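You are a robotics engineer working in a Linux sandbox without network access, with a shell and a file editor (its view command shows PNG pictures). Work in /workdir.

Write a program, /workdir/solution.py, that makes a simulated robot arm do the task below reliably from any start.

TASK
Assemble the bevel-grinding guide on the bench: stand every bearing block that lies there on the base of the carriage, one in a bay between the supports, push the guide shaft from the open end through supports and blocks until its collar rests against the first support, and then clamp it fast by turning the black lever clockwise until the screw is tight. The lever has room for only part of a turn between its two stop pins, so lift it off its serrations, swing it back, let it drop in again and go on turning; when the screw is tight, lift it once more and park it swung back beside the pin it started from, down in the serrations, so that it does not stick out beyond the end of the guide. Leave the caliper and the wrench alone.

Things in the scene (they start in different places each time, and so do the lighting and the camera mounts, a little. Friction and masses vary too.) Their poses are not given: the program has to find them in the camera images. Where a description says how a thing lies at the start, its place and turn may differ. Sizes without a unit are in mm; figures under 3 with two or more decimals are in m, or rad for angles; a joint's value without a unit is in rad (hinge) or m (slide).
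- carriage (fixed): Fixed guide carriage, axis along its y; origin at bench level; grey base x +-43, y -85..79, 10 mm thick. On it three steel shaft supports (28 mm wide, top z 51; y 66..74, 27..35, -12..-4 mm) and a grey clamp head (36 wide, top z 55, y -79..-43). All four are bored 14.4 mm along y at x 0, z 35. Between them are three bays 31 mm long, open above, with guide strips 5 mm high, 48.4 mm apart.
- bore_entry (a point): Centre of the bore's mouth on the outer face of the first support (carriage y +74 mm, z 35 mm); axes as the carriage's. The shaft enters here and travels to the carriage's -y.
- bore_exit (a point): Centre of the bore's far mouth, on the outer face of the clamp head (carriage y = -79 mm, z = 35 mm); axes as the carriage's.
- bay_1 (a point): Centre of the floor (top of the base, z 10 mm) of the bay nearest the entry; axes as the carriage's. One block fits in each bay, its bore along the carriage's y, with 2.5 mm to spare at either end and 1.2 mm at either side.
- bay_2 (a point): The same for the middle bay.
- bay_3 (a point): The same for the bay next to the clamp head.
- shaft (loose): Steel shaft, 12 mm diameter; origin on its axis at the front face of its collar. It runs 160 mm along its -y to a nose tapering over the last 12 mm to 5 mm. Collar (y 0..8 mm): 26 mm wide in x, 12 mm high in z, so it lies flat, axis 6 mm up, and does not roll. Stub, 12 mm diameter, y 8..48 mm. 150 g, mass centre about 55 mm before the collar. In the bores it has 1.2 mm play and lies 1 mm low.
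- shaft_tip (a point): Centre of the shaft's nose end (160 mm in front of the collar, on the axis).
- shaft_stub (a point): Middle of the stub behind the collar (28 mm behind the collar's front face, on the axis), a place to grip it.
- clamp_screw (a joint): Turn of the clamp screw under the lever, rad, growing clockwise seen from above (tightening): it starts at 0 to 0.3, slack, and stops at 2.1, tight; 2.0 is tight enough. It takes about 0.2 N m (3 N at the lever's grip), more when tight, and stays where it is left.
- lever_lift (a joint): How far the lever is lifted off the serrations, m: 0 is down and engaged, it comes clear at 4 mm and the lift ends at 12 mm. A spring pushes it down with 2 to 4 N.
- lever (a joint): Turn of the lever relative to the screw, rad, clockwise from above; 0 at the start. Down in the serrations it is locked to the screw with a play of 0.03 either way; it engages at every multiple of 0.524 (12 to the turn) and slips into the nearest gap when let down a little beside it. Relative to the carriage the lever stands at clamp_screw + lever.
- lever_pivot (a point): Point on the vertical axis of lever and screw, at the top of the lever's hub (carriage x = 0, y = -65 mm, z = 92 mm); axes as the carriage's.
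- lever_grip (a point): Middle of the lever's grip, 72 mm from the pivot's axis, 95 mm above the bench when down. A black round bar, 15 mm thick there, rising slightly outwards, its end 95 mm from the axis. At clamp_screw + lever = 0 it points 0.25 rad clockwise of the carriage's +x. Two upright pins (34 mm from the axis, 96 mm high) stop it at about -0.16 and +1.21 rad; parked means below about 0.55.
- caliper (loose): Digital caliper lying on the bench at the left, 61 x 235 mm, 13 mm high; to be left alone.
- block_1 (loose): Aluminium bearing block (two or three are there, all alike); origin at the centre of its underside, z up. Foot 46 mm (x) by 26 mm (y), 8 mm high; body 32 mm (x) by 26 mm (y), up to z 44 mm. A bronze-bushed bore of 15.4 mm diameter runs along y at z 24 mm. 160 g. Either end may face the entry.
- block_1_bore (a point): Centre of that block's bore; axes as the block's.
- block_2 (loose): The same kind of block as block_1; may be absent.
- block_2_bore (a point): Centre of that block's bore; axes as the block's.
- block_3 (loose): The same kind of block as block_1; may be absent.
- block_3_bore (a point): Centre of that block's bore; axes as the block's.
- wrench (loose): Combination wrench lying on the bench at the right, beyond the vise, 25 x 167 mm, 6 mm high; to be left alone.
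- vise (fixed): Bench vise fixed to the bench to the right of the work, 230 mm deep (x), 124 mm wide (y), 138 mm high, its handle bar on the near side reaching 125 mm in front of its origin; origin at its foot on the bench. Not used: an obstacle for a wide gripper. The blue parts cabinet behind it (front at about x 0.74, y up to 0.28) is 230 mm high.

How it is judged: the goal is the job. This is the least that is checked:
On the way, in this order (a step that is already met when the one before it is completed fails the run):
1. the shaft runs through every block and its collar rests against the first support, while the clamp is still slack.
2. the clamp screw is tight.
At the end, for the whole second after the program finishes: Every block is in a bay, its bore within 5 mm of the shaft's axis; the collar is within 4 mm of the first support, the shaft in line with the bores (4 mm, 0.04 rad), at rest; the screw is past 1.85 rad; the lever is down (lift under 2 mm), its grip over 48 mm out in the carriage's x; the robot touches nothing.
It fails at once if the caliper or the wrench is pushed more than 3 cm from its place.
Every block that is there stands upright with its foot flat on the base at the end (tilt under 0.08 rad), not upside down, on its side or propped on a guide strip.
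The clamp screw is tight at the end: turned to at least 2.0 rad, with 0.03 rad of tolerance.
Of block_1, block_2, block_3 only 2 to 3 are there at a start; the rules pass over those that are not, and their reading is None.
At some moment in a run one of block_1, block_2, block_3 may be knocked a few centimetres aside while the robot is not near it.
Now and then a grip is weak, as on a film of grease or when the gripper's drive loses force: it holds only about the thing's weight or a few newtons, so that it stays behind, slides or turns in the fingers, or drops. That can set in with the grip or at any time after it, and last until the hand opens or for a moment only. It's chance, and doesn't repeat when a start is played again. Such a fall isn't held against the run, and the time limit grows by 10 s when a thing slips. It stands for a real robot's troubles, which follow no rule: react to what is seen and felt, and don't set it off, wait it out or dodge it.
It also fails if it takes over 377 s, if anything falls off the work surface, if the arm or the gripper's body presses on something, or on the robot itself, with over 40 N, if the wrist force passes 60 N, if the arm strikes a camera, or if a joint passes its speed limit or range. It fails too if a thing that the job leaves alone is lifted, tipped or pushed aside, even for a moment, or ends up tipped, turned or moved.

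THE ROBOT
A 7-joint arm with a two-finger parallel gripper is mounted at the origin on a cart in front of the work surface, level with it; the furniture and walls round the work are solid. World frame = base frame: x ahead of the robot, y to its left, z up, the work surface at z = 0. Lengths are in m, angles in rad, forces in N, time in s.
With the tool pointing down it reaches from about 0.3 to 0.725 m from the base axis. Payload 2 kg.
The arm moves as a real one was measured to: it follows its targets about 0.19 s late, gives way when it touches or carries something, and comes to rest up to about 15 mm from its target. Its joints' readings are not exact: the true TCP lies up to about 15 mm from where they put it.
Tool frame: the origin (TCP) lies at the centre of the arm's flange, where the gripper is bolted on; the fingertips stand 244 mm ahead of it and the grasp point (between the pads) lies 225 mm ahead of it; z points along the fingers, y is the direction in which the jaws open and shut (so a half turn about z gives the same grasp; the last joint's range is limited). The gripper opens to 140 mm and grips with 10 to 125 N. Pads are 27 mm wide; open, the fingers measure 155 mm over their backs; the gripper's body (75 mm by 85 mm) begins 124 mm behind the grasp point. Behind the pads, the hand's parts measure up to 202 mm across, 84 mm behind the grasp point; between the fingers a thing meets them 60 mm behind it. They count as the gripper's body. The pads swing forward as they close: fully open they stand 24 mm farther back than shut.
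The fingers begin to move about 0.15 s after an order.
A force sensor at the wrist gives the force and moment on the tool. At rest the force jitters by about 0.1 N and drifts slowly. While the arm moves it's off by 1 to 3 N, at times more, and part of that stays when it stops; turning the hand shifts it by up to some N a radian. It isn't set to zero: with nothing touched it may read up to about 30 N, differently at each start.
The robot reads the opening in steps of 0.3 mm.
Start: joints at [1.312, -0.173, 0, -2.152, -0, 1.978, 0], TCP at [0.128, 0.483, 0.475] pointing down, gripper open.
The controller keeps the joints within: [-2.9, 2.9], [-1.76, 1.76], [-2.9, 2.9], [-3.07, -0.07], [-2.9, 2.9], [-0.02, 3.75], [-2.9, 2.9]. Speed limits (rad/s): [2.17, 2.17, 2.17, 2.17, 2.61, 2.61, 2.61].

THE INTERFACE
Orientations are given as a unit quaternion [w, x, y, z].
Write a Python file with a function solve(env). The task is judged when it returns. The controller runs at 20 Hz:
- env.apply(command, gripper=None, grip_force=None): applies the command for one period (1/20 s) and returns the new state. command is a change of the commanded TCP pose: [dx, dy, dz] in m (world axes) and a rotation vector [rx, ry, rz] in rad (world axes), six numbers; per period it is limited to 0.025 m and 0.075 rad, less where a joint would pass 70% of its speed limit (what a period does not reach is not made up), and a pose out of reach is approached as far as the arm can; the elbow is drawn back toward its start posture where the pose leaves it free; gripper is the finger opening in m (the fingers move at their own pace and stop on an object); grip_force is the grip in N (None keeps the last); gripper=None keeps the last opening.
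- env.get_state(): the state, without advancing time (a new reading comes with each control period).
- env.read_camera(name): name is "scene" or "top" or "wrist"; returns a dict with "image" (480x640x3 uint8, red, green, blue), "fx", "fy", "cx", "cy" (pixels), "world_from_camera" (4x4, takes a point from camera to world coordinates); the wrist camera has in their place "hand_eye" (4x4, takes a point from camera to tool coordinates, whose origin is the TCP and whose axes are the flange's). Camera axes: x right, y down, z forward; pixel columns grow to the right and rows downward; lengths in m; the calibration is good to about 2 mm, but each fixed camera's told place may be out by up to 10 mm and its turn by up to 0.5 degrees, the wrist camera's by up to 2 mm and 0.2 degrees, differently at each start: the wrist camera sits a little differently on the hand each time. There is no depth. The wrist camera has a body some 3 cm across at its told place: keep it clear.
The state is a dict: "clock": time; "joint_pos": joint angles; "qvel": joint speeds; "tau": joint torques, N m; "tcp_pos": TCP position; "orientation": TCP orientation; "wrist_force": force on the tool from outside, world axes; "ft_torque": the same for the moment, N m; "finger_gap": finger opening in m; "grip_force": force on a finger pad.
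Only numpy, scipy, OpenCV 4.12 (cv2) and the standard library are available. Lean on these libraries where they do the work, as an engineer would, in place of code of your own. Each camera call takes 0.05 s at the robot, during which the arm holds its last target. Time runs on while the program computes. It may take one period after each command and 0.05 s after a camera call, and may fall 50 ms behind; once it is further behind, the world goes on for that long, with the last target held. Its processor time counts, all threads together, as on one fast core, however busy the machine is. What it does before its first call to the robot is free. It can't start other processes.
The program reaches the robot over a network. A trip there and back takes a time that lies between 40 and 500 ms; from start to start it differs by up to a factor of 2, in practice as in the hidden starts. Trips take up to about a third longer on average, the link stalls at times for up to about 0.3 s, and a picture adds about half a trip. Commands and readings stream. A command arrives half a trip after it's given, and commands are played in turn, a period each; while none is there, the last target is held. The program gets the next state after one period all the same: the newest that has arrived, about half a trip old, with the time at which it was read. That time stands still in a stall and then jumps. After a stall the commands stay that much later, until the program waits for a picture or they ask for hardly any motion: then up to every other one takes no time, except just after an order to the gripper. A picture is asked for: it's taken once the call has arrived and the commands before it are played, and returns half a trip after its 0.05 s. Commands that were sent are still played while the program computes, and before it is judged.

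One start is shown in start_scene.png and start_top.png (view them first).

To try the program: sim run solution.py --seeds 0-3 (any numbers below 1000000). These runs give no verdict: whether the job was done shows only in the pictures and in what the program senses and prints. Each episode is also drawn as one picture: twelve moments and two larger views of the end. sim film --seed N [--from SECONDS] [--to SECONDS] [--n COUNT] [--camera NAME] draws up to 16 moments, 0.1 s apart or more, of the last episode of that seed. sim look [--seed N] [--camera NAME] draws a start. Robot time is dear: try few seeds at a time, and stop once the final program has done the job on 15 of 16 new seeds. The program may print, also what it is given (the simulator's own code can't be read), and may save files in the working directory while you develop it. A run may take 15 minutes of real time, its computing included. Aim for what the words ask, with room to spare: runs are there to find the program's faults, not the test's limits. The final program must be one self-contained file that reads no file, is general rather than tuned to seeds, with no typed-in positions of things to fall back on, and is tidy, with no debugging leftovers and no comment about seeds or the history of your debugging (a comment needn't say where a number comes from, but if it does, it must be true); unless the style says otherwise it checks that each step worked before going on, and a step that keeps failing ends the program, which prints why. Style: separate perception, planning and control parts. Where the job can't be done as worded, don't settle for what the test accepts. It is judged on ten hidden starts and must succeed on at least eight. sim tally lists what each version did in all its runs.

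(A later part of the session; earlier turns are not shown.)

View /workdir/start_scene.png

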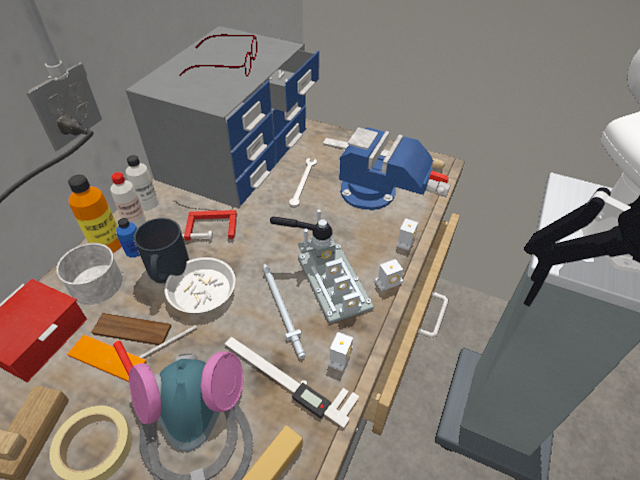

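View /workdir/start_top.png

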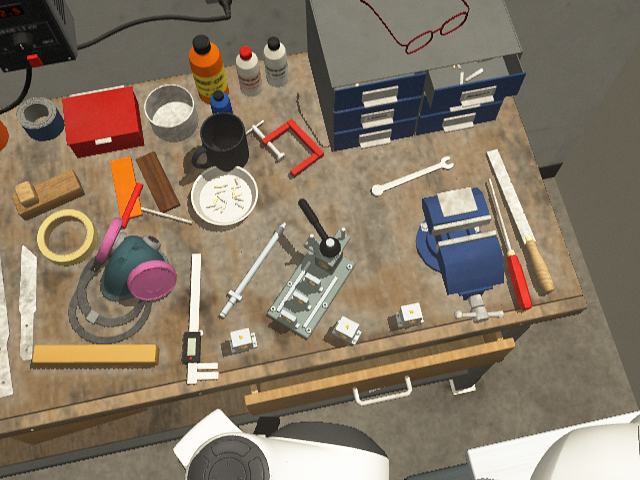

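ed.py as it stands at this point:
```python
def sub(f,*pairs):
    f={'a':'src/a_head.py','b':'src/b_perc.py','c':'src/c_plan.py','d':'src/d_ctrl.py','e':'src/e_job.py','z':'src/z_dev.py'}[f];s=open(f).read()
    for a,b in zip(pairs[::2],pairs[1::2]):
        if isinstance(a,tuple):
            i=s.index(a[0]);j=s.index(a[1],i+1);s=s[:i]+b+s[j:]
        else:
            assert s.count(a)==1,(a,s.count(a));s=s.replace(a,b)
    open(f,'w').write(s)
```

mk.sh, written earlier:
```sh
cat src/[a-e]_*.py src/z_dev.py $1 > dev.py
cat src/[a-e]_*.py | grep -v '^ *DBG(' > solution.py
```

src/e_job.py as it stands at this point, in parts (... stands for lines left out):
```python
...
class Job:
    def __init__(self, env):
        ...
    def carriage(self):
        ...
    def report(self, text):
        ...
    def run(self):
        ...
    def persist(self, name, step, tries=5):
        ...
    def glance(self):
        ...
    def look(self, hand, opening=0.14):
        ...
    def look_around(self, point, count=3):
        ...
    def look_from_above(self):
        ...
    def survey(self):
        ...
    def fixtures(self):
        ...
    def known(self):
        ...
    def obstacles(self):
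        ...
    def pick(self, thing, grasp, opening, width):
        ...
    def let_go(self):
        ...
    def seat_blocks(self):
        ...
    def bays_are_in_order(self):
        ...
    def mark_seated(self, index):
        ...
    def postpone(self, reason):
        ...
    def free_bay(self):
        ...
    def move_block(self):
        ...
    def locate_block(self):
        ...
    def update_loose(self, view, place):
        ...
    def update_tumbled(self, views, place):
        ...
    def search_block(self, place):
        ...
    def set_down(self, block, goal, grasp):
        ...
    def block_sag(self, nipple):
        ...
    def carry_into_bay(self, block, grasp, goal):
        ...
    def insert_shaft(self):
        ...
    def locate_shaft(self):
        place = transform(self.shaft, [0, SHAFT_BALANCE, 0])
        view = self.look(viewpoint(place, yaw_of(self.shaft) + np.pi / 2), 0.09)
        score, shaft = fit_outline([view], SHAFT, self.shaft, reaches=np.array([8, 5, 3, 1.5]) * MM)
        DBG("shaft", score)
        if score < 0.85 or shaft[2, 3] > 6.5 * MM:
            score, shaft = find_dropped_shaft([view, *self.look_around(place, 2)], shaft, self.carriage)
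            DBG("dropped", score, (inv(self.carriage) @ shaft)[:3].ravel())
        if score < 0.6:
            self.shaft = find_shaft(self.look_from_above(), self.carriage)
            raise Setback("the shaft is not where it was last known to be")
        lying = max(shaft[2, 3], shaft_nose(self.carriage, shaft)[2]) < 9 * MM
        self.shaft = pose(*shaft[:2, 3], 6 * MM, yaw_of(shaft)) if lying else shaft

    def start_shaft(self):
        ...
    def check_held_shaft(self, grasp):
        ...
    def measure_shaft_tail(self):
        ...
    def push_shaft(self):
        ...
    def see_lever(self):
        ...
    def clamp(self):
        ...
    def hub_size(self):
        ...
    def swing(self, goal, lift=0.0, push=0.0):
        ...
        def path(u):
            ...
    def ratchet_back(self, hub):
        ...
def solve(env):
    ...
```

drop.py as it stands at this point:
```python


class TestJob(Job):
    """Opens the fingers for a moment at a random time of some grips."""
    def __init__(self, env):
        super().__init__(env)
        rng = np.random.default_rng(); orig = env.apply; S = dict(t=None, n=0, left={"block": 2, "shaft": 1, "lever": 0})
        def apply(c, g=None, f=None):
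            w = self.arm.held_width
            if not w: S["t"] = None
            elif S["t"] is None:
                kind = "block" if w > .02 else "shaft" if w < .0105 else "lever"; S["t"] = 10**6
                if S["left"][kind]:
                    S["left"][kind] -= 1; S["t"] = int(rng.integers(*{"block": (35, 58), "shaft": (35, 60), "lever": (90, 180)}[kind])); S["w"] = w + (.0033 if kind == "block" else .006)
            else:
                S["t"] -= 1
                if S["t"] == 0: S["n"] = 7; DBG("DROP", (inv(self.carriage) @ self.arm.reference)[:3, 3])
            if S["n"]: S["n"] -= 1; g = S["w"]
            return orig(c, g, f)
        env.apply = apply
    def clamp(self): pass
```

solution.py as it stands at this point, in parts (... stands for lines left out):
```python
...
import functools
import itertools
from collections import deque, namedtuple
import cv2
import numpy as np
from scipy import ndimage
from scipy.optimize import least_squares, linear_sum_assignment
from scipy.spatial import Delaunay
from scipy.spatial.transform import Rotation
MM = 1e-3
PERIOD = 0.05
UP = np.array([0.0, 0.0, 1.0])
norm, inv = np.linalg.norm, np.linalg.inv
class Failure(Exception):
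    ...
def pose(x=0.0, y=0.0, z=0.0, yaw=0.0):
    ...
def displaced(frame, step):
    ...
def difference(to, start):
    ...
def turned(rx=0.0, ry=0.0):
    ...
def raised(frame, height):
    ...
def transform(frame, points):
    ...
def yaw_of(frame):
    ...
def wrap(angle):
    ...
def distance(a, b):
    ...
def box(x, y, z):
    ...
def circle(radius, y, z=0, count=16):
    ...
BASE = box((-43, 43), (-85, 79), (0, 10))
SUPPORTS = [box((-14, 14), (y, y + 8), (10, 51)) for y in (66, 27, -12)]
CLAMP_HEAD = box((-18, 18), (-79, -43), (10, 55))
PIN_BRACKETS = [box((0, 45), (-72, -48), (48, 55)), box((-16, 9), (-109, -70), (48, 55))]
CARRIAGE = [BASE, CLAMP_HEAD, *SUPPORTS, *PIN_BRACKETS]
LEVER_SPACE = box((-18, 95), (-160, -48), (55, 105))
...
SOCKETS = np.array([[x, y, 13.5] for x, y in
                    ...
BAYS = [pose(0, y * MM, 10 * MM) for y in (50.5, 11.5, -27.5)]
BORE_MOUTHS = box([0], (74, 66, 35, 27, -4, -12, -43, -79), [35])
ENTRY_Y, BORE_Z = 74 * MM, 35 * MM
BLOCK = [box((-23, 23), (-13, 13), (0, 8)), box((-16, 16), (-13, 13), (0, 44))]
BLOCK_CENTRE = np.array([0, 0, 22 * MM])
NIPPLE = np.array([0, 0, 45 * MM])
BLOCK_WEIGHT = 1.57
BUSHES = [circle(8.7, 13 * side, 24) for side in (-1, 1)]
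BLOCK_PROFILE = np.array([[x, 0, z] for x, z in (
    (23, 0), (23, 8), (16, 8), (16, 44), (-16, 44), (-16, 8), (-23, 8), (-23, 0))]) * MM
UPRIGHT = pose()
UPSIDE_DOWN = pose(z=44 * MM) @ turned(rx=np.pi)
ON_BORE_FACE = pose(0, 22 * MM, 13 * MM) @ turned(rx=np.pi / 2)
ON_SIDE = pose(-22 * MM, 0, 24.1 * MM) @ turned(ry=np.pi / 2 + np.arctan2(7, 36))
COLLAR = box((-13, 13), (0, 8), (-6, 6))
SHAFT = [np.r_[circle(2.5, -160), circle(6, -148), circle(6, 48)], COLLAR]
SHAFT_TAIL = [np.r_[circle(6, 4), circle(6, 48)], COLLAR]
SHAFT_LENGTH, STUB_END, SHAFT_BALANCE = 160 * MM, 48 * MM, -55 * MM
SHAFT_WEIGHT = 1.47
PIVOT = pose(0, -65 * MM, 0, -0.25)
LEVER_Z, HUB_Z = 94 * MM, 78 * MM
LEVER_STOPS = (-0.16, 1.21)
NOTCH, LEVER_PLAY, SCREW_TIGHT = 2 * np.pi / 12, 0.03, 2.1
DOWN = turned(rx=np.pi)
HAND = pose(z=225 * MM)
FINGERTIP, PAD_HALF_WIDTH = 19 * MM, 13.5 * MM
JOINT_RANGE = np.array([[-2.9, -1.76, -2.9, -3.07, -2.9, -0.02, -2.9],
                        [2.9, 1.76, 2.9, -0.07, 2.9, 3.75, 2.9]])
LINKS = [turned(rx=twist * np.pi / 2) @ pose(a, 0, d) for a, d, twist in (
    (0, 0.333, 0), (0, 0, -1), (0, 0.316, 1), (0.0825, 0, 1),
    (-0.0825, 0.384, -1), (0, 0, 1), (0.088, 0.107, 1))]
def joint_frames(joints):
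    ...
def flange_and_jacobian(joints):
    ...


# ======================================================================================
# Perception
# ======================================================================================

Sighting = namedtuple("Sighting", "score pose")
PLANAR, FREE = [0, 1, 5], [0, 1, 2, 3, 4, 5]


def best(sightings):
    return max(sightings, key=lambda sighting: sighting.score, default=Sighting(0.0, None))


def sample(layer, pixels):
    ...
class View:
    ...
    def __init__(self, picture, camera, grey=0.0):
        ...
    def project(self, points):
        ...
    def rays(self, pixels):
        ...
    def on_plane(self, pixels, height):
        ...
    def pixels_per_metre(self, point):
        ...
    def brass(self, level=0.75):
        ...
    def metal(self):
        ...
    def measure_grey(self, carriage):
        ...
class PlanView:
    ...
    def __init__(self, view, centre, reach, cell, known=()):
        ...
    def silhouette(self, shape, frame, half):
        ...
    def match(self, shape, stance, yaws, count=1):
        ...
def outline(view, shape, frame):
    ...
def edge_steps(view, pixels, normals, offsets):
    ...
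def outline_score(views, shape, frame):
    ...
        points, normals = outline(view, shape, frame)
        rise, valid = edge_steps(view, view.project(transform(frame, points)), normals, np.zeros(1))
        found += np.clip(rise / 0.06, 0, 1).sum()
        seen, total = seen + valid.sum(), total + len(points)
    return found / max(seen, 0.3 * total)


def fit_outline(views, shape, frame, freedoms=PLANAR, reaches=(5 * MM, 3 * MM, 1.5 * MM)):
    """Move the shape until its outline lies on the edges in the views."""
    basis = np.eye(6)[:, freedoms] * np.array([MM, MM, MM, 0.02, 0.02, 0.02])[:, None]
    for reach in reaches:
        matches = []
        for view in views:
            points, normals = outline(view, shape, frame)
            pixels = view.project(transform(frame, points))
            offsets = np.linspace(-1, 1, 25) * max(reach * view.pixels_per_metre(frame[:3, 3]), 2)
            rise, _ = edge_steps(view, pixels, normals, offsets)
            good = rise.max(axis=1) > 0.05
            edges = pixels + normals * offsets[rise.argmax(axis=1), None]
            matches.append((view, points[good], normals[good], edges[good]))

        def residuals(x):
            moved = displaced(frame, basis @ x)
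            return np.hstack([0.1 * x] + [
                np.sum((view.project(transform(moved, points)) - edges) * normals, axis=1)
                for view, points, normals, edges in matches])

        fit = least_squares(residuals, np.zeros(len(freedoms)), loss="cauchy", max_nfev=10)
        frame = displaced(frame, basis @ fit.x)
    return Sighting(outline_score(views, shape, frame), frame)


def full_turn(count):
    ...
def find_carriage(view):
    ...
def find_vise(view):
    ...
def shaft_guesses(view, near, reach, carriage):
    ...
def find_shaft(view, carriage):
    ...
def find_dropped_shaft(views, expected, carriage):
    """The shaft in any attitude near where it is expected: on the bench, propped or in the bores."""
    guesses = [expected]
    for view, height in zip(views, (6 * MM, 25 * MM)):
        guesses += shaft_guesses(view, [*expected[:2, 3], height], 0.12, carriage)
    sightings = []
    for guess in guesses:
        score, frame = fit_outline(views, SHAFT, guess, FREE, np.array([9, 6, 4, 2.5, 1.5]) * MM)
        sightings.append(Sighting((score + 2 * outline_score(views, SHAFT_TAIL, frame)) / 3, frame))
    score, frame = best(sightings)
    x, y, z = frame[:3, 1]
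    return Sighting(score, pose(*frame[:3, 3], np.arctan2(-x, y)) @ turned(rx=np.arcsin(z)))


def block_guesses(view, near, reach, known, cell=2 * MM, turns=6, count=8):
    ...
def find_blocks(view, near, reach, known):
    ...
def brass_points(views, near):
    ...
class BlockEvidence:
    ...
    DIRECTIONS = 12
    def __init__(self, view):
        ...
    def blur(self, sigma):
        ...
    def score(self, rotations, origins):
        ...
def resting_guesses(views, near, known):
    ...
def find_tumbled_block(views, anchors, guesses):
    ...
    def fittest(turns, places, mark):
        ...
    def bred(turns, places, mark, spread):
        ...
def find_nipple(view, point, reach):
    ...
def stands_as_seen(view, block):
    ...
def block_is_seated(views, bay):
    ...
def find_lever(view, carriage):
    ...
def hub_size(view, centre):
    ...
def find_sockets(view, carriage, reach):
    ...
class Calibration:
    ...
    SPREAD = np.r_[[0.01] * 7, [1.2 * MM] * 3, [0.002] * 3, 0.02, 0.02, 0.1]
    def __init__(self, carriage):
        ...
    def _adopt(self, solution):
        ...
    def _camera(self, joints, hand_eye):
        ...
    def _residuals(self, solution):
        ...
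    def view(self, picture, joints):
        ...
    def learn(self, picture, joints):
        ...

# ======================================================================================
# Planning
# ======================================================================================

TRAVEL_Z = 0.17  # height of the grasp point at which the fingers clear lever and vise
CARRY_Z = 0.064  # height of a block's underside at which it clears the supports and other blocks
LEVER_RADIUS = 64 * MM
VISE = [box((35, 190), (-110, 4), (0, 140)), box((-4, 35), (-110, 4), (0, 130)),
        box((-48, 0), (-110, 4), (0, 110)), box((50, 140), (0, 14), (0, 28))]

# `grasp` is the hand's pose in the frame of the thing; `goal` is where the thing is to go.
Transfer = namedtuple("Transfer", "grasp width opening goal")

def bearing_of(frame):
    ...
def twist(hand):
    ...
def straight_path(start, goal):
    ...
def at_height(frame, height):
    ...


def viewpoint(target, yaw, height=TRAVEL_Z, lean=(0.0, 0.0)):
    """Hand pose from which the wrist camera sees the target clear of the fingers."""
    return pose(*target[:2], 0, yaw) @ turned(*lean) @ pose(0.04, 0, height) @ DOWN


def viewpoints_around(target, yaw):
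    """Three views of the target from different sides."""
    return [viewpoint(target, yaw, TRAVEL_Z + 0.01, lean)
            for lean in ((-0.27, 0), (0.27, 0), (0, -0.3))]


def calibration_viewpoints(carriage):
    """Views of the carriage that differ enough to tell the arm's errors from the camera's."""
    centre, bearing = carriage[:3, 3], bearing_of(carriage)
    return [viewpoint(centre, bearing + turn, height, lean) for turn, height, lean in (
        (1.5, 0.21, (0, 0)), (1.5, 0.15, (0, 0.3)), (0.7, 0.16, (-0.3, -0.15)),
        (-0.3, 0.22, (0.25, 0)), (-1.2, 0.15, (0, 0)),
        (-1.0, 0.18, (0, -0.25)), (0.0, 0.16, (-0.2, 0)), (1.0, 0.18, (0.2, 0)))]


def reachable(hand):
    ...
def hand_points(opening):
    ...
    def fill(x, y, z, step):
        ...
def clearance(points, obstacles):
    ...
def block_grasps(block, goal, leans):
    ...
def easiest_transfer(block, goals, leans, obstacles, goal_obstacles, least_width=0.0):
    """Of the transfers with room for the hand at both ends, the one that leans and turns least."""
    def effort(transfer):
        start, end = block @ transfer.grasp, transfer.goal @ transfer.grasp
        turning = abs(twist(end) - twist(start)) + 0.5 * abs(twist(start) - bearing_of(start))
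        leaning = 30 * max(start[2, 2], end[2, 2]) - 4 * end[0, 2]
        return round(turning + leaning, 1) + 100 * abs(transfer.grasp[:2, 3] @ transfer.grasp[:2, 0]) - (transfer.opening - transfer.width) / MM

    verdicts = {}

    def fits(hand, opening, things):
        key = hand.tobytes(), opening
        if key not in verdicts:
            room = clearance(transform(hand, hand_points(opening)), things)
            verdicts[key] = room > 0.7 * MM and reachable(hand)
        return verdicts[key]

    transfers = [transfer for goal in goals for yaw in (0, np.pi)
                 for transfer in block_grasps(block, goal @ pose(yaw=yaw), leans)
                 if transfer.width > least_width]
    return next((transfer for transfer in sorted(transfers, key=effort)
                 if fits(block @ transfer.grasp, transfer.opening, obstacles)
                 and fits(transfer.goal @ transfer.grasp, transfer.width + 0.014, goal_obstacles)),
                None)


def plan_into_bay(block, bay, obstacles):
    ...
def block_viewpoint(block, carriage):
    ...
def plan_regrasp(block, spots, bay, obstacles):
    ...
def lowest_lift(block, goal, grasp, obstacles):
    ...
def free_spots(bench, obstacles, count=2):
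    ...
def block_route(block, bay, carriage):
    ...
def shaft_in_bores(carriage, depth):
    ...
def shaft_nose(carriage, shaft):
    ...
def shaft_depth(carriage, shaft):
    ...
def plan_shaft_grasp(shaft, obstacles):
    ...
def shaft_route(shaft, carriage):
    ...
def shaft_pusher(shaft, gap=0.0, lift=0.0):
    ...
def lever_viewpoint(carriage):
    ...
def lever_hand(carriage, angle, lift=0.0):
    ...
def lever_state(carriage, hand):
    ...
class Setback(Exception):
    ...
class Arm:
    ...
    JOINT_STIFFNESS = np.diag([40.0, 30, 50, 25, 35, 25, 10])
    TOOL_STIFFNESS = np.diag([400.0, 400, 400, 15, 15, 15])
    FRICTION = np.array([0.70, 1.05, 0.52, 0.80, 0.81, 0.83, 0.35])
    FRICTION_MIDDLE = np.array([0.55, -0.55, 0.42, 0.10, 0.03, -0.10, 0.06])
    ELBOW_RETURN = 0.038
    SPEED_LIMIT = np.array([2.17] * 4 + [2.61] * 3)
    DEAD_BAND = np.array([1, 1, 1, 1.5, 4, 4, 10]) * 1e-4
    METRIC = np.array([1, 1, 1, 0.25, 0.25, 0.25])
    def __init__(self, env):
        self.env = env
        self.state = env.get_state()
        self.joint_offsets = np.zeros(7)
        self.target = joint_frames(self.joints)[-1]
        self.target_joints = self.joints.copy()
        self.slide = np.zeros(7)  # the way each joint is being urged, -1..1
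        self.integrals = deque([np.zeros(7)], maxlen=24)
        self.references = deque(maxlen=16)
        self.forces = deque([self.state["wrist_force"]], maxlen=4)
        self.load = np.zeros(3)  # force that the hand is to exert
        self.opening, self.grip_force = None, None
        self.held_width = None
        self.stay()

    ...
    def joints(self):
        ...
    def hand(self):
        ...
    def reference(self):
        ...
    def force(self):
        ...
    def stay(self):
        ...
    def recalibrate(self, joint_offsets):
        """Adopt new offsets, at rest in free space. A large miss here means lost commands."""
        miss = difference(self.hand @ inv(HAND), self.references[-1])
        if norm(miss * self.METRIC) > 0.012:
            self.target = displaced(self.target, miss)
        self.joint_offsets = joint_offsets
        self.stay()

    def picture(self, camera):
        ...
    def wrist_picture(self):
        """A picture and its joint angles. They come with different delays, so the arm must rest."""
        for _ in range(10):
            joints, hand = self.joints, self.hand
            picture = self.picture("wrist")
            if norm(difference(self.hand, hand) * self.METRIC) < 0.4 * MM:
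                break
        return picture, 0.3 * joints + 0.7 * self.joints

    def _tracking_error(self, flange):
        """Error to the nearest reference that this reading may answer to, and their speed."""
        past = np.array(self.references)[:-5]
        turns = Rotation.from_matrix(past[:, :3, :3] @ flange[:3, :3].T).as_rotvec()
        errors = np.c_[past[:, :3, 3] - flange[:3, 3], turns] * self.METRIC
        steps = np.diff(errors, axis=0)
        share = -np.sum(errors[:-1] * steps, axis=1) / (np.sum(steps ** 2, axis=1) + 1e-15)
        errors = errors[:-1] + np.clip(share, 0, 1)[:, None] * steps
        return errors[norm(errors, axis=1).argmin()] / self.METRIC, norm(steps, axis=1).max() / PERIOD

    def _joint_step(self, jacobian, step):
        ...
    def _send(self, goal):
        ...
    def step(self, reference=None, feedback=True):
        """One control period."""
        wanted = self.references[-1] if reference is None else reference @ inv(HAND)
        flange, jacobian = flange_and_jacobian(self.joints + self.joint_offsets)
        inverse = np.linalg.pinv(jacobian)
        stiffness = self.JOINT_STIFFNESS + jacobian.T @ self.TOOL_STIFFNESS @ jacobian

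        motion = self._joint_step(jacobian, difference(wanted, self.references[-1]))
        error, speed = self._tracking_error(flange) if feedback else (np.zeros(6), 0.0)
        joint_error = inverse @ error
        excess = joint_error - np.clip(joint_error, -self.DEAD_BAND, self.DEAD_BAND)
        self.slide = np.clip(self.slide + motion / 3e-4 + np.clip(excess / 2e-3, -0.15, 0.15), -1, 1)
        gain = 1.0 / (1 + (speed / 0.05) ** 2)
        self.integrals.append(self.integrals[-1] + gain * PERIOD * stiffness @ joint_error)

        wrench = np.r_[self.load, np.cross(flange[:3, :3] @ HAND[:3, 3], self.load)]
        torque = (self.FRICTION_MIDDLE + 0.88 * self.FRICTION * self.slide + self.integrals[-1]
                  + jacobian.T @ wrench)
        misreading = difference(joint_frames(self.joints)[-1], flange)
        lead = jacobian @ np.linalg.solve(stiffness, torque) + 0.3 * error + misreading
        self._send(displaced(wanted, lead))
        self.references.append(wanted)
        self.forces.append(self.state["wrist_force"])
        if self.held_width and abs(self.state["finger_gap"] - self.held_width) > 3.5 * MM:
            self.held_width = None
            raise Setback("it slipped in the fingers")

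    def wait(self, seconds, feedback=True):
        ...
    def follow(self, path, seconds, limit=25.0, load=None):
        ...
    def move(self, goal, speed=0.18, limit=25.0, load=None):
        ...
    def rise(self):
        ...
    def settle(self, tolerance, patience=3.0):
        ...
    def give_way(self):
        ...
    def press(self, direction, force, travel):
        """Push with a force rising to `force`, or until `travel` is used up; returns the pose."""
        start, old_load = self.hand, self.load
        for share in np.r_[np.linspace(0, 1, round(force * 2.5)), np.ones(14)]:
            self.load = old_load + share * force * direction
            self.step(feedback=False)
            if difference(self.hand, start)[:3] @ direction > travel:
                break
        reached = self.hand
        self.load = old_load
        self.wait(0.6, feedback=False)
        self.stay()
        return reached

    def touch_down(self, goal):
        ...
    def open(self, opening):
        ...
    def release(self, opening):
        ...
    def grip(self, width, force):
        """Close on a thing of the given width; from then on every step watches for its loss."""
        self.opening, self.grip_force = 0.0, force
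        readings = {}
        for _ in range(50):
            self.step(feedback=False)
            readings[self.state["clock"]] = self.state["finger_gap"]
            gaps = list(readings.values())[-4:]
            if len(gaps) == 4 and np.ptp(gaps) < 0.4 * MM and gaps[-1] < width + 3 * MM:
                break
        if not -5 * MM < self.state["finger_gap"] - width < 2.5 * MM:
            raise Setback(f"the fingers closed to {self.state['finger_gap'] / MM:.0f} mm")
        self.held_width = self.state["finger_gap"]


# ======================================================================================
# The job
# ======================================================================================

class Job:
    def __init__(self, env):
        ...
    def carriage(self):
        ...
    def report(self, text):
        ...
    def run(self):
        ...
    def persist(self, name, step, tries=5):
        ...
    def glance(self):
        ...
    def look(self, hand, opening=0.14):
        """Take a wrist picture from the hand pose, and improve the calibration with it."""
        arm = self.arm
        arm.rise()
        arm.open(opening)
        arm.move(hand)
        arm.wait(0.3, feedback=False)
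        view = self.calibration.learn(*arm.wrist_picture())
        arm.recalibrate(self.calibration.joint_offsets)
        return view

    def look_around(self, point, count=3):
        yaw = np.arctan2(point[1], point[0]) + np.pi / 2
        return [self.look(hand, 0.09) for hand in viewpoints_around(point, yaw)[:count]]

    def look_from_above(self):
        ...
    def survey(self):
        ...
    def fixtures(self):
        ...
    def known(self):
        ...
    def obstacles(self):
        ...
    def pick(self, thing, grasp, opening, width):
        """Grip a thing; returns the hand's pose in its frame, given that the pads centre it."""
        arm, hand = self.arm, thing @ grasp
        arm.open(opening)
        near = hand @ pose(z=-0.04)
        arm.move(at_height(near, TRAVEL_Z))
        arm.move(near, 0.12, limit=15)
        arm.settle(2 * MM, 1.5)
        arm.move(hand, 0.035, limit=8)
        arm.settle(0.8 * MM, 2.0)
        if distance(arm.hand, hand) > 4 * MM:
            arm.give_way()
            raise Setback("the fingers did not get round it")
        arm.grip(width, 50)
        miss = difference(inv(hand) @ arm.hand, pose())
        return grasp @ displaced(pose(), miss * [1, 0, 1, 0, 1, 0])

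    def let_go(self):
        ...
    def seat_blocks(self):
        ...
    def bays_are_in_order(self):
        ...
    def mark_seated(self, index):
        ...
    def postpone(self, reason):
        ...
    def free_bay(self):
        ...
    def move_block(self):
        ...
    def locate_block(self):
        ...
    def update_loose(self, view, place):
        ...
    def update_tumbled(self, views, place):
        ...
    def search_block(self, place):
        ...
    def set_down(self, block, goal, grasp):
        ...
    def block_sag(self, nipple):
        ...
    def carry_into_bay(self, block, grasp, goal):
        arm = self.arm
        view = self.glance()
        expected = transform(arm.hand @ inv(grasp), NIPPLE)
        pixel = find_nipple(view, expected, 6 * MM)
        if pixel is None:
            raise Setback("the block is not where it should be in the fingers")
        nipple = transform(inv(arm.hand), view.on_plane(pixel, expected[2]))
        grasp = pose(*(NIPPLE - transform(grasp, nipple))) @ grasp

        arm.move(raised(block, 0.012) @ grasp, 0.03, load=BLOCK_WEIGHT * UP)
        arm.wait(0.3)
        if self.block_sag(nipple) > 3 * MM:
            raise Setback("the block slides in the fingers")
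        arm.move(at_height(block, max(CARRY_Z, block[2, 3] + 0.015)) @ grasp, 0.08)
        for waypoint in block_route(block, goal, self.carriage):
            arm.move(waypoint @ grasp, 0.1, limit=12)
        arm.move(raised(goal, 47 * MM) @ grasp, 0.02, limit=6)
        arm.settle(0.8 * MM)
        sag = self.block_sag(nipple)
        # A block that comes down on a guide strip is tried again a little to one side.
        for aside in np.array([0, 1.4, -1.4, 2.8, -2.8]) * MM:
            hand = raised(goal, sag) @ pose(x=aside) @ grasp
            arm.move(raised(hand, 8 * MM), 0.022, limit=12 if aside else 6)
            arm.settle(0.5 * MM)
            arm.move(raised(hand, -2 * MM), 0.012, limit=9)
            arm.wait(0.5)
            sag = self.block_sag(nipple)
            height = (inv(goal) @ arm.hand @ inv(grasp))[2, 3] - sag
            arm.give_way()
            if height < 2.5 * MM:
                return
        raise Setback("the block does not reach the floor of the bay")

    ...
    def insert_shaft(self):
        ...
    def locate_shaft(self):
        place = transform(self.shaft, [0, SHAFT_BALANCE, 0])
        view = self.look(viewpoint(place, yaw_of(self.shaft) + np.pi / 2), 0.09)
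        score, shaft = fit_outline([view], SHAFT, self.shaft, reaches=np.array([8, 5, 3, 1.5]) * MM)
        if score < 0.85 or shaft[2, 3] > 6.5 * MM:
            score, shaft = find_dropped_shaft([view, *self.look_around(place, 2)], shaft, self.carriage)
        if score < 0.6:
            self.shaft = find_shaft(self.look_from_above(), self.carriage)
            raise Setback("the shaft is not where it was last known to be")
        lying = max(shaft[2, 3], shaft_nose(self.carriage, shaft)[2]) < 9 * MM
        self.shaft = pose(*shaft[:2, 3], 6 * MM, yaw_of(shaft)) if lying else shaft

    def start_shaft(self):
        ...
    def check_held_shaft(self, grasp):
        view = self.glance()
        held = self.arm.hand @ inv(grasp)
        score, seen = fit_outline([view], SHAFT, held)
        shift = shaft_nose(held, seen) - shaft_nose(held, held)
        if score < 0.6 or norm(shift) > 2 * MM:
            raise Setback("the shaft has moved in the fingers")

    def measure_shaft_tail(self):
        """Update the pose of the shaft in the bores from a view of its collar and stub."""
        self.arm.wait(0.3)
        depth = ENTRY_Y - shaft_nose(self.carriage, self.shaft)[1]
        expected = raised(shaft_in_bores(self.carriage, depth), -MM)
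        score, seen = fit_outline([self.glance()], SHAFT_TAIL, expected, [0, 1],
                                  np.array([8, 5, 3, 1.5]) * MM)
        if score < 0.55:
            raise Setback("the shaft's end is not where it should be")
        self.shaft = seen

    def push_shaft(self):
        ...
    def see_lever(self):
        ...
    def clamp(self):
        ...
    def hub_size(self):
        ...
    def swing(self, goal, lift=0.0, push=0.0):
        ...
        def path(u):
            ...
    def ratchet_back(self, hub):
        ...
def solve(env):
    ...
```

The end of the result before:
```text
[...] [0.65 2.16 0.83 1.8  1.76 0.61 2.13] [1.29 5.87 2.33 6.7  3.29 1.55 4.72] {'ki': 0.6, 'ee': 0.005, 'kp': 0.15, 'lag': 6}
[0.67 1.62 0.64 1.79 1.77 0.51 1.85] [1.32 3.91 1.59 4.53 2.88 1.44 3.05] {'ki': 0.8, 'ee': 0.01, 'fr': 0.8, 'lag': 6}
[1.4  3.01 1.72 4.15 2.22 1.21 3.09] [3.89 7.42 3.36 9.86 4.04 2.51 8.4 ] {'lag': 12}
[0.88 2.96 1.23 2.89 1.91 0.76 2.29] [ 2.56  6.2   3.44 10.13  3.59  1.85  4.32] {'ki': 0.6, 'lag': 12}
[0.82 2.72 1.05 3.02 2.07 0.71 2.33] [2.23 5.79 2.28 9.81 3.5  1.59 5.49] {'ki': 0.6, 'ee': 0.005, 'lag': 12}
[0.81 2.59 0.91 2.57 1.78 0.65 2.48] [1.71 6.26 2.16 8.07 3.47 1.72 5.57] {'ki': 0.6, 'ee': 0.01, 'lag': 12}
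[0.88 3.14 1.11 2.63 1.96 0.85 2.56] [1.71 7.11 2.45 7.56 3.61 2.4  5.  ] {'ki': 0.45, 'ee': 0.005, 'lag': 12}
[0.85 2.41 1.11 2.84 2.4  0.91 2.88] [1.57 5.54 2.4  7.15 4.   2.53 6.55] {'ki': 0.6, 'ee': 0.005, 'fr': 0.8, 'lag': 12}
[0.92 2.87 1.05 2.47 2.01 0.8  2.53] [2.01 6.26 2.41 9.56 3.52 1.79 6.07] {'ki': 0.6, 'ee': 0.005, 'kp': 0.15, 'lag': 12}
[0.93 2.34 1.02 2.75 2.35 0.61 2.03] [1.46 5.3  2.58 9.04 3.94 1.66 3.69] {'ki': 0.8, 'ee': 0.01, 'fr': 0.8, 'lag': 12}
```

```bash
cd /workdir; python3 - <<'E'
from ed import sub
sub('d',('        """Adopt new offsets','        self.joint_offsets = joint_offsets'),'',
'deque(maxlen=16)','deque(maxlen=20)','maxlen=24','maxlen=30',
'''        self.slide = np.clip(self.slide + motion / 3e-4 + np.clip(excess / 2e-3, -0.15, 0.15), -1, 1)
        gain = 1.0 /''','''        urge = motion / 3e-4 + np.clip(excess / 0.01, -0.15, 0.15)
        self.slide = np.clip(self.slide + urge, -1, 1)
        gain = 0.7 /''','0.88 * self','0.87 * self','np.ones(14)','np.ones(20)','self.wait(0.6, feedback=False)','self.wait(0.9, feedback=False)',
'''            joints, hand = self.joints, self.hand
            picture = self.picture("wrist")
            if norm(difference(self.hand, hand) * self.METRIC) < 0.4 * MM:''','''            joints, hand, clock = self.joints, self.hand, self.state["clock"]
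            picture = self.picture("wrist")
            moved = norm(difference(self.hand, hand) * self.METRIC)
            if moved < 0.4 * MM and self.state["clock"] > clock + 0.04:''',
'''        if self.held_width and abs(self.state["finger_gap"] - self.held_width) > 3.5 * MM:
''','''        if self.held_width and not -4 * MM < self.state["finger_gap"] - self.held_width < 8 * MM:
''',
'''        return errors[norm(errors, axis=1).argmin()] / self.METRIC, norm(steps, axis=1).max() / PERIOD
''','''        nearest = errors[norm(errors, axis=1).argmin()]
        return nearest / self.METRIC, norm(steps, axis=1).max() / PERIOD
''',
'''        self.held_width = self.state["finger_gap"]
''','''        self.held_width = self.state["finger_gap"]
        self.check_grip()

    def check_grip(self):
        if self.state["grip_force"] < 0.3 * self.grip_force:
            raise Setback(f"the grip has fallen to {self.state['grip_force']:.0f} N")
''')
sub('c','''    return pose(*target[:2], 0, yaw) @ turned(*lean) @ pose(0.04, 0, height) @ DOWN
''','''    hand = pose(*target[:2], 0, yaw) @ turned(*lean) @ pose(0.04, 0, height) @ DOWN
    flange = (hand @ inv(HAND))[:2, 3]
    return pose(*flange * min(VIEW_REACH / norm(flange) - 1, 0)) @ hand
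''','LEVER_RADIUS =','VIEW_REACH = 0.735\nLEVER_RADIUS =',
('def viewpoints_around','def calibration_viewpoints'),'''def viewpoints_around(target):
    """Views of the target from its left, from its right and from the robot's side."""
    yaw = np.arctan2(target[1], target[0]) + np.pi / 2
    return [viewpoint(target, yaw, TRAVEL_Z + 0.015, lean)
            for lean in ((0, -0.22), (0, 0.28), (-0.3, 0))]


''','from its left, from its right and','from either side and',
('        return round(turning + leaning','    verdicts = {}'),'''        off_centre = abs(transfer.grasp[:2, 3] @ transfer.grasp[:2, 0])
        spare = transfer.opening - transfer.width
        return turning + leaning + 100 * off_centre - 1000 * spare

''')
sub('e','''        arm.open(opening)
        arm.move(hand)
''','''        arm.move(hand)
        arm.open(opening)
''','''        yaw = np.arctan2(point[1], point[0]) + np.pi / 2
''','','viewpoints_around(point, yaw)','viewpoints_around(point)',
'''        arm.move(raised(block, 0.012)''','''        arm.check_grip()
        arm.move(raised(block, 0.012)''',
'''slides in the fingers")
''','''slides in the fingers")
        arm.check_grip()
''',
'''        arm.move(raised(goal, 47 * MM) @ grasp, 0.02, limit=6)
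        arm.settle(0.8 * MM)
        sag = self.block_sag(nipple)
''','''        arm.wait(0.3)
        sag = self.block_sag(nipple)
        arm.move(raised(goal, 46 * MM + sag) @ grasp, 0.015, limit=6)
        arm.settle(0.8 * MM, 4.0)
''',
'''        view = self.glance()
        held = self.arm''','''        view = self.glance()
        self.arm.check_grip()
        held = self.arm''',
'''        if score < 0.85 or shaft[2, 3] > 6.5 * MM:
            score, shaft = find_dropped_shaft([view, *self.look_around(place, 2)], shaft, self.carriage)
''','''        if min(score, outline_score([view], SHAFT_TAIL, shaft)) < 0.85 or shaft[2, 3] > 6.5 * MM:
            views = [view, *self.look_around(place, 2)]
            score, shaft = find_dropped_shaft(views, shaft, self.carriage)
''','DBG("shaft", score)','DBG("shaft", score, outline_score([view], SHAFT_TAIL, shaft))',
'reaches=np.array([8, 5, 3, 1.5]) * MM','reaches=WIDE_SEARCH','''[0, 1],
                                  np.array([8, 5, 3, 1.5]) * MM)''','[0, 1], WIDE_SEARCH)')
sub('b','np.array([9, 6, 4, 2.5, 1.5]) * MM','WIDE_SEARCH','reaches=(5 * MM, 3 * MM, 1.5 * MM)','reaches=CLOSE_SEARCH',
'[0, 1, 2, 3, 4, 5]\n','[0, 1, 2, 3, 4, 5]  # freedoms of a fit: x, y, z, turns about them\nCLOSE_SEARCH, WIDE_SEARCH = np.array([5, 3, 1.5]) * MM, np.array([9, 6, 4, 2.5, 1.5]) * MM\n')
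E
python3 - <<'E'
s=open('/workdir/drop.py').read()
s=s.replace('"block": 2, "shaft": 1, "lever": 0','"block": 1, "shaft": 1, "lever": 1').replace('(35, 58)','(52, 72)').replace('(35, 60)','(105, 135)').replace('(90, 180)','(170, 420)').replace("    def clamp(self): pass\n","").replace('.0033 if','.006 if')
open('/workdir/drop.py','w').write(s)
E
sh mk.sh drop.py; time sim run dev.py --seeds 14-17 | grep -v -E ' (sag|swing|block|inhand|tail|landed) +[-0-9[]'
```

```text
seed 14: ran (270.07 s, 8.82 s of it while the program computed)
  peaks (forces smoothed over 0.04 s; joint_speed as a share of its limit): {'wrist_N': 11.99, 'joint_speed': 0.54}
  printed:
      14.8 s  found 3 blocks
          30.7 DROP [-0.002  0.051  0.109]
      32.3 s  seating a block: it slipped in the fingers
          45.8 seated [ 5.116 -1.651  2.253] [-0.114 -0.043  0.191  0.048 -0.09  -0.004]
          45.8 tumbled 2.0 0.5121 [-0.989 -0.018 -0.145  0.011  0.016 -1.     0.013  0.048 -0.145  0.011  0.989  0.013]
      69.4 s  block in bay 1
      94.7 s  block in bay 2
     121.3 s  block in bay 3
          126.5 seated [ 1.23   2.497 -0.154] [-0.023  0.001  0.021 -0.001]
          126.5 seated [ 0.51   0.215 -0.133] [ 0.064 -0.003 -0.061  0.003]
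          126.5 seated [-0.204 -0.209 -0.147] [ 0.031 -0.002 -0.031  0.001]
          128.9 shaft 0.9997 0.9248
          136.8 held 0.9938 [ 0.172 -0.148 -0.   ] 51.7184 0.0079
          141.7 DROP [0.    0.178 0.049]
     142.7 s  inserting the shaft: it slipped in the fingers
          146.8 shaft 0.1547 0.0617
          151.6 dropped 0.6142 [-0.982  0.188 -0.014 -0.016 -0.189 -0.979  0.073  0.124  0.     0.075  0.997  0.009]
          165.5 held 0.6037 [ 0.433 -6.476  0.497] 50.4649 0.0082
     167.9 s  inserting the shaft: the shaft has moved in the fingers
          172.1 shaft 0.8138 0.4888
          180.3 dropped 0.7105 [ 0.982 -0.19  -0.014 -0.037  0.19   0.979  0.071  0.232  0.    -0.072  0.997  0.002]
          191.3 held 0.7448 [ 0.346 -0.016 -0.001] 50.762 0.0079
          198.8 started [-1.451  1.639 -0.115  0.021 -0.232  1.507]
     212.6 s  shaft home
          233.1 lifted [1.095 0.009] 0.9985
          234.8 DROP [ 0.045 -0.11   0.107]
          239.0 back 0.9477
     239.0 s  clamping: the lever slid down on the way back
          254.9 press 0.1069 0.0356
     259.6 s  clamping: the lever is not to be seen
     262.3 s  clamping: the lever is not to be seen
     264.9 s  clamping: the lever is not to be seen
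     267.6 s  clamping: the lever is not to be seen
     268.4 s  stopped: clamping failed 5 times, at last because the lever is not to be seen
    dump 97601 cal [ 0.138 -0.018  0.427 -0.349  1.731 -1.235 -0.875 -0.858  0.107  0.399  0.029  1.024  0.135 -0.008 -0.518 -0.027] 21 0.43752888044322014 0.016411596292999646
seed 15: ran (247.09 s, 8.53 s of it while the program computed)
  peaks (forces smoothed over 0.04 s; joint_speed as a share of its limit): {'wrist_N': 13.73, 'joint_speed': 0.5}
  printed:
      16.0 s  found 2 blocks
          32.0 DROP [0.    0.065 0.108]
      34.0 s  seating a block: it slipped in the fingers
          49.1 tumbled 4.0 0.7571 [ 1.    -0.002 -0.003 -0.002 -0.001  0.693 -0.721  0.06   0.003  0.721  0.693  0.044]
      79.5 s  block in bay 1
     105.9 s  block in bay 2
          115.3 seated [ 0.209  1.065 -0.154] [-0.029  0.001  0.027 -0.001]
          115.3 seated [0.547 0.037 0.007] [-0.086  0.004  0.083 -0.001]
          117.7 shaft 0.9978 0.9184
     126.7 s  inserting the shaft: it slipped in the fingers
          130.8 shaft 0.7762 0.3261
          136.0 dropped 0.9543 [ 0.997  0.074  0.     0.103 -0.074  0.997  0.002  0.065  0.    -0.002  1.     0.006]
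          147.0 held 0.9442 [ 1.201 -1.71  -0.003] 55.4786 0.0073
     149.8 s  inserting the shaft: the shaft has moved in the fingers
          154.2 shaft 0.9102 0.8695
          159.5 dropped 0.9528 [ 0.997  0.077  0.     0.102 -0.077  0.997  0.     0.063  0.    -0.     1.     0.006]
          171.4 held 0.9944 [ 0.066 -0.163 -0.   ] 52.1788 0.0079
          179.4 started [-0.488 -0.218  0.445  0.772 -1.888  0.202]
     193.9 s  shaft home
          214.0 lifted [1.099 0.009] 0.9963
          219.1 back 0.9989
          227.5 press 1.112 1.0828
          228.0 DROP [ 0.017 -0.127  0.097]
          230.3 lifted [1.054 0.009] 0.9926
          235.6 back 0.9958
          240.8 press 0.0705 0.0356
     245.3 s  screw tight, lever parked at 0.01 rad
     245.3 s  done
    dump 58861 cal [ 0.054  0.069  0.391 -0.293  1.748 -1.248 -0.851  1.134  1.092  1.024  1.561  0.854 -0.159 -0.024 -0.227  0.014] 22 0.470714590962551 -0.053802088867448306
seed 16: ran (268.65 s, 9.1 s of it while the program computed)
  peaks (forces smoothed over 0.04 s; joint_speed as a share of its limit): {'wrist_N': 31.32, 'joint_speed': 0.62}
  printed:
      16.3 s  found 3 blocks
          32.9 DROP [0.001 0.056 0.108]
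      34.6 s  seating a block: it slipped in the fingers
          52.9 tumbled 0.0 0.7948 [ 0.891 -0.012 -0.453 -0.083 -0.453  0.009 -0.891  0.037  0.014  1.     0.003  0.014]
      71.4 s  block set down for a better grip
          85.5 tumbled 1.0 0.8564 [-0.999 -0.004  0.039  0.035  0.039 -0.022  0.999  0.116 -0.003  1.     0.023  0.013]
     103.4 s  block set down for a better grip
     128.3 s  block in bay 1
     145.2 s  block set down for a better grip
     171.1 s  block in bay 2
     198.8 s  block in bay 3
          204.6 seated [ 0.048 -0.836 -0.004] [ 0.12  -0.005 -0.111  0.005]
          204.6 seated [ 0.064 -0.357 -0.013] [ 0.064 -0.004 -0.063  0.003]
          204.6 seated [-0.186 -0.017 -0.062] [-0.001  0.     0.001 -0.   ]
          207.2 shaft 0.9983 0.9206
          216.2 held 0.9914 [ 0.155 -0.474 -0.001] 51.8278 0.0079
          221.3 DROP [-0.     0.168  0.049]
     222.3 s  inserting the shaft: it slipped in the fingers
          226.7 shaft 0.0696 0.0869
          231.6 dropped 0.5192 [ 0.836 -0.548  0.03   0.188  0.549  0.835 -0.045  0.198  0.     0.054  0.999  0.009]
     235.8 s  inserting the shaft: the shaft is not where it was last known to be
          243.0 shaft 0.519 0.2418
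     246.9 s  inserting the shaft: the hand met something in its way
          252.5 shaft 0.6482 0.2913
     256.4 s  inserting the shaft: the hand met something in its way
          262.1 shaft 0.6126 0.2624
     266.3 s  inserting the shaft: the hand met something in its way
     266.9 s  stopped: inserting the shaft failed 5 times, at last because the hand met something in its way
    dump 54653 cal [-0.059 -0.08   0.416 -0.373  1.766 -1.231 -0.884  0.064 -0.155  0.914  0.597 -0.146 -0.22   0.265  0.415 -0.009] 18 0.3597985988194461 0.007296744585647318
seed 17: ran (234.58 s, 4.8 s of it while the program computed)
  peaks (forces smoothed over 0.04 s; joint_speed as a share of its limit): {'wrist_N': 13.1, 'joint_speed': 0.5}
  printed:
      17.1 s  found 3 blocks
          35.3 DROP [0.    0.049 0.104]
      36.3 s  seating a block: it slipped in the fingers
          51.5 seated [-1.007 -2.347 -0.356] [ 0.02  -0.17   0.034 -0.063 -0.064  0.226]
      51.5 s  block in bay 1
      82.1 s  block in bay 2
     108.2 s  block in bay 3
          118.2 seated [-1.303  2.574 -0.259] [ 0.108 -0.005 -0.101  0.005]
          118.2 seated [ 0.347 -0.692  0.099] [ 0.048 -0.003 -0.048  0.002]
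          118.2 seated [-0.016 -1.206 -0.089] [ 0.006 -0.001 -0.007  0.   ]
          120.8 shaft 0.998 0.9213
     130.1 s  inserting the shaft: it slipped in the fingers
          134.6 shaft 0.7709 0.2976
          140.5 dropped 0.9521 [ 0.998 -0.058 -0.     0.095  0.058  0.998  0.004  0.073  0.    -0.004  1.     0.006]
          151.3 held 0.9952 [ 0.046 -0.427 -0.001] 52.0467 0.0079
          162.2 started [-0.876  1.083 -0.096 -0.119 -0.562  1.49 ]
     177.6 s  shaft home
          200.2 lifted [1.095 0.009] 0.9957
          205.5 back 0.9945
          209.1 DROP [ 0.027 -0.123  0.097]
          214.0 press 1.1161 1.0828
          217.2 lifted [1.061 0.009] 0.9918
          222.7 back 0.9941
          227.8 press 0.0725 0.0356
     232.8 s  screw tight, lever parked at 0.01 rad
     232.8 s  done
    dump 60922 cal [ 0.117 -0.004  0.485 -0.31   1.739 -1.252 -1.032  0.056  1.273  1.626 -0.191 -0.214 -0.3    0.5   -0.181  0.051] 20 0.4637029523887744 0.050414065334948036
seed 14 drawn, picture: /workdir/pics/film_70_14.png
seed 15 drawn, picture: /workdir/pics/film_70_15.png
seed 16 drawn, picture: /workdir/pics/film_70_16.png
seed 17 drawn, picture: /workdir/pics/film_70_17.png
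4 run

real	11m54.171s
user	0m0.035s
sys	0m0.025s
```

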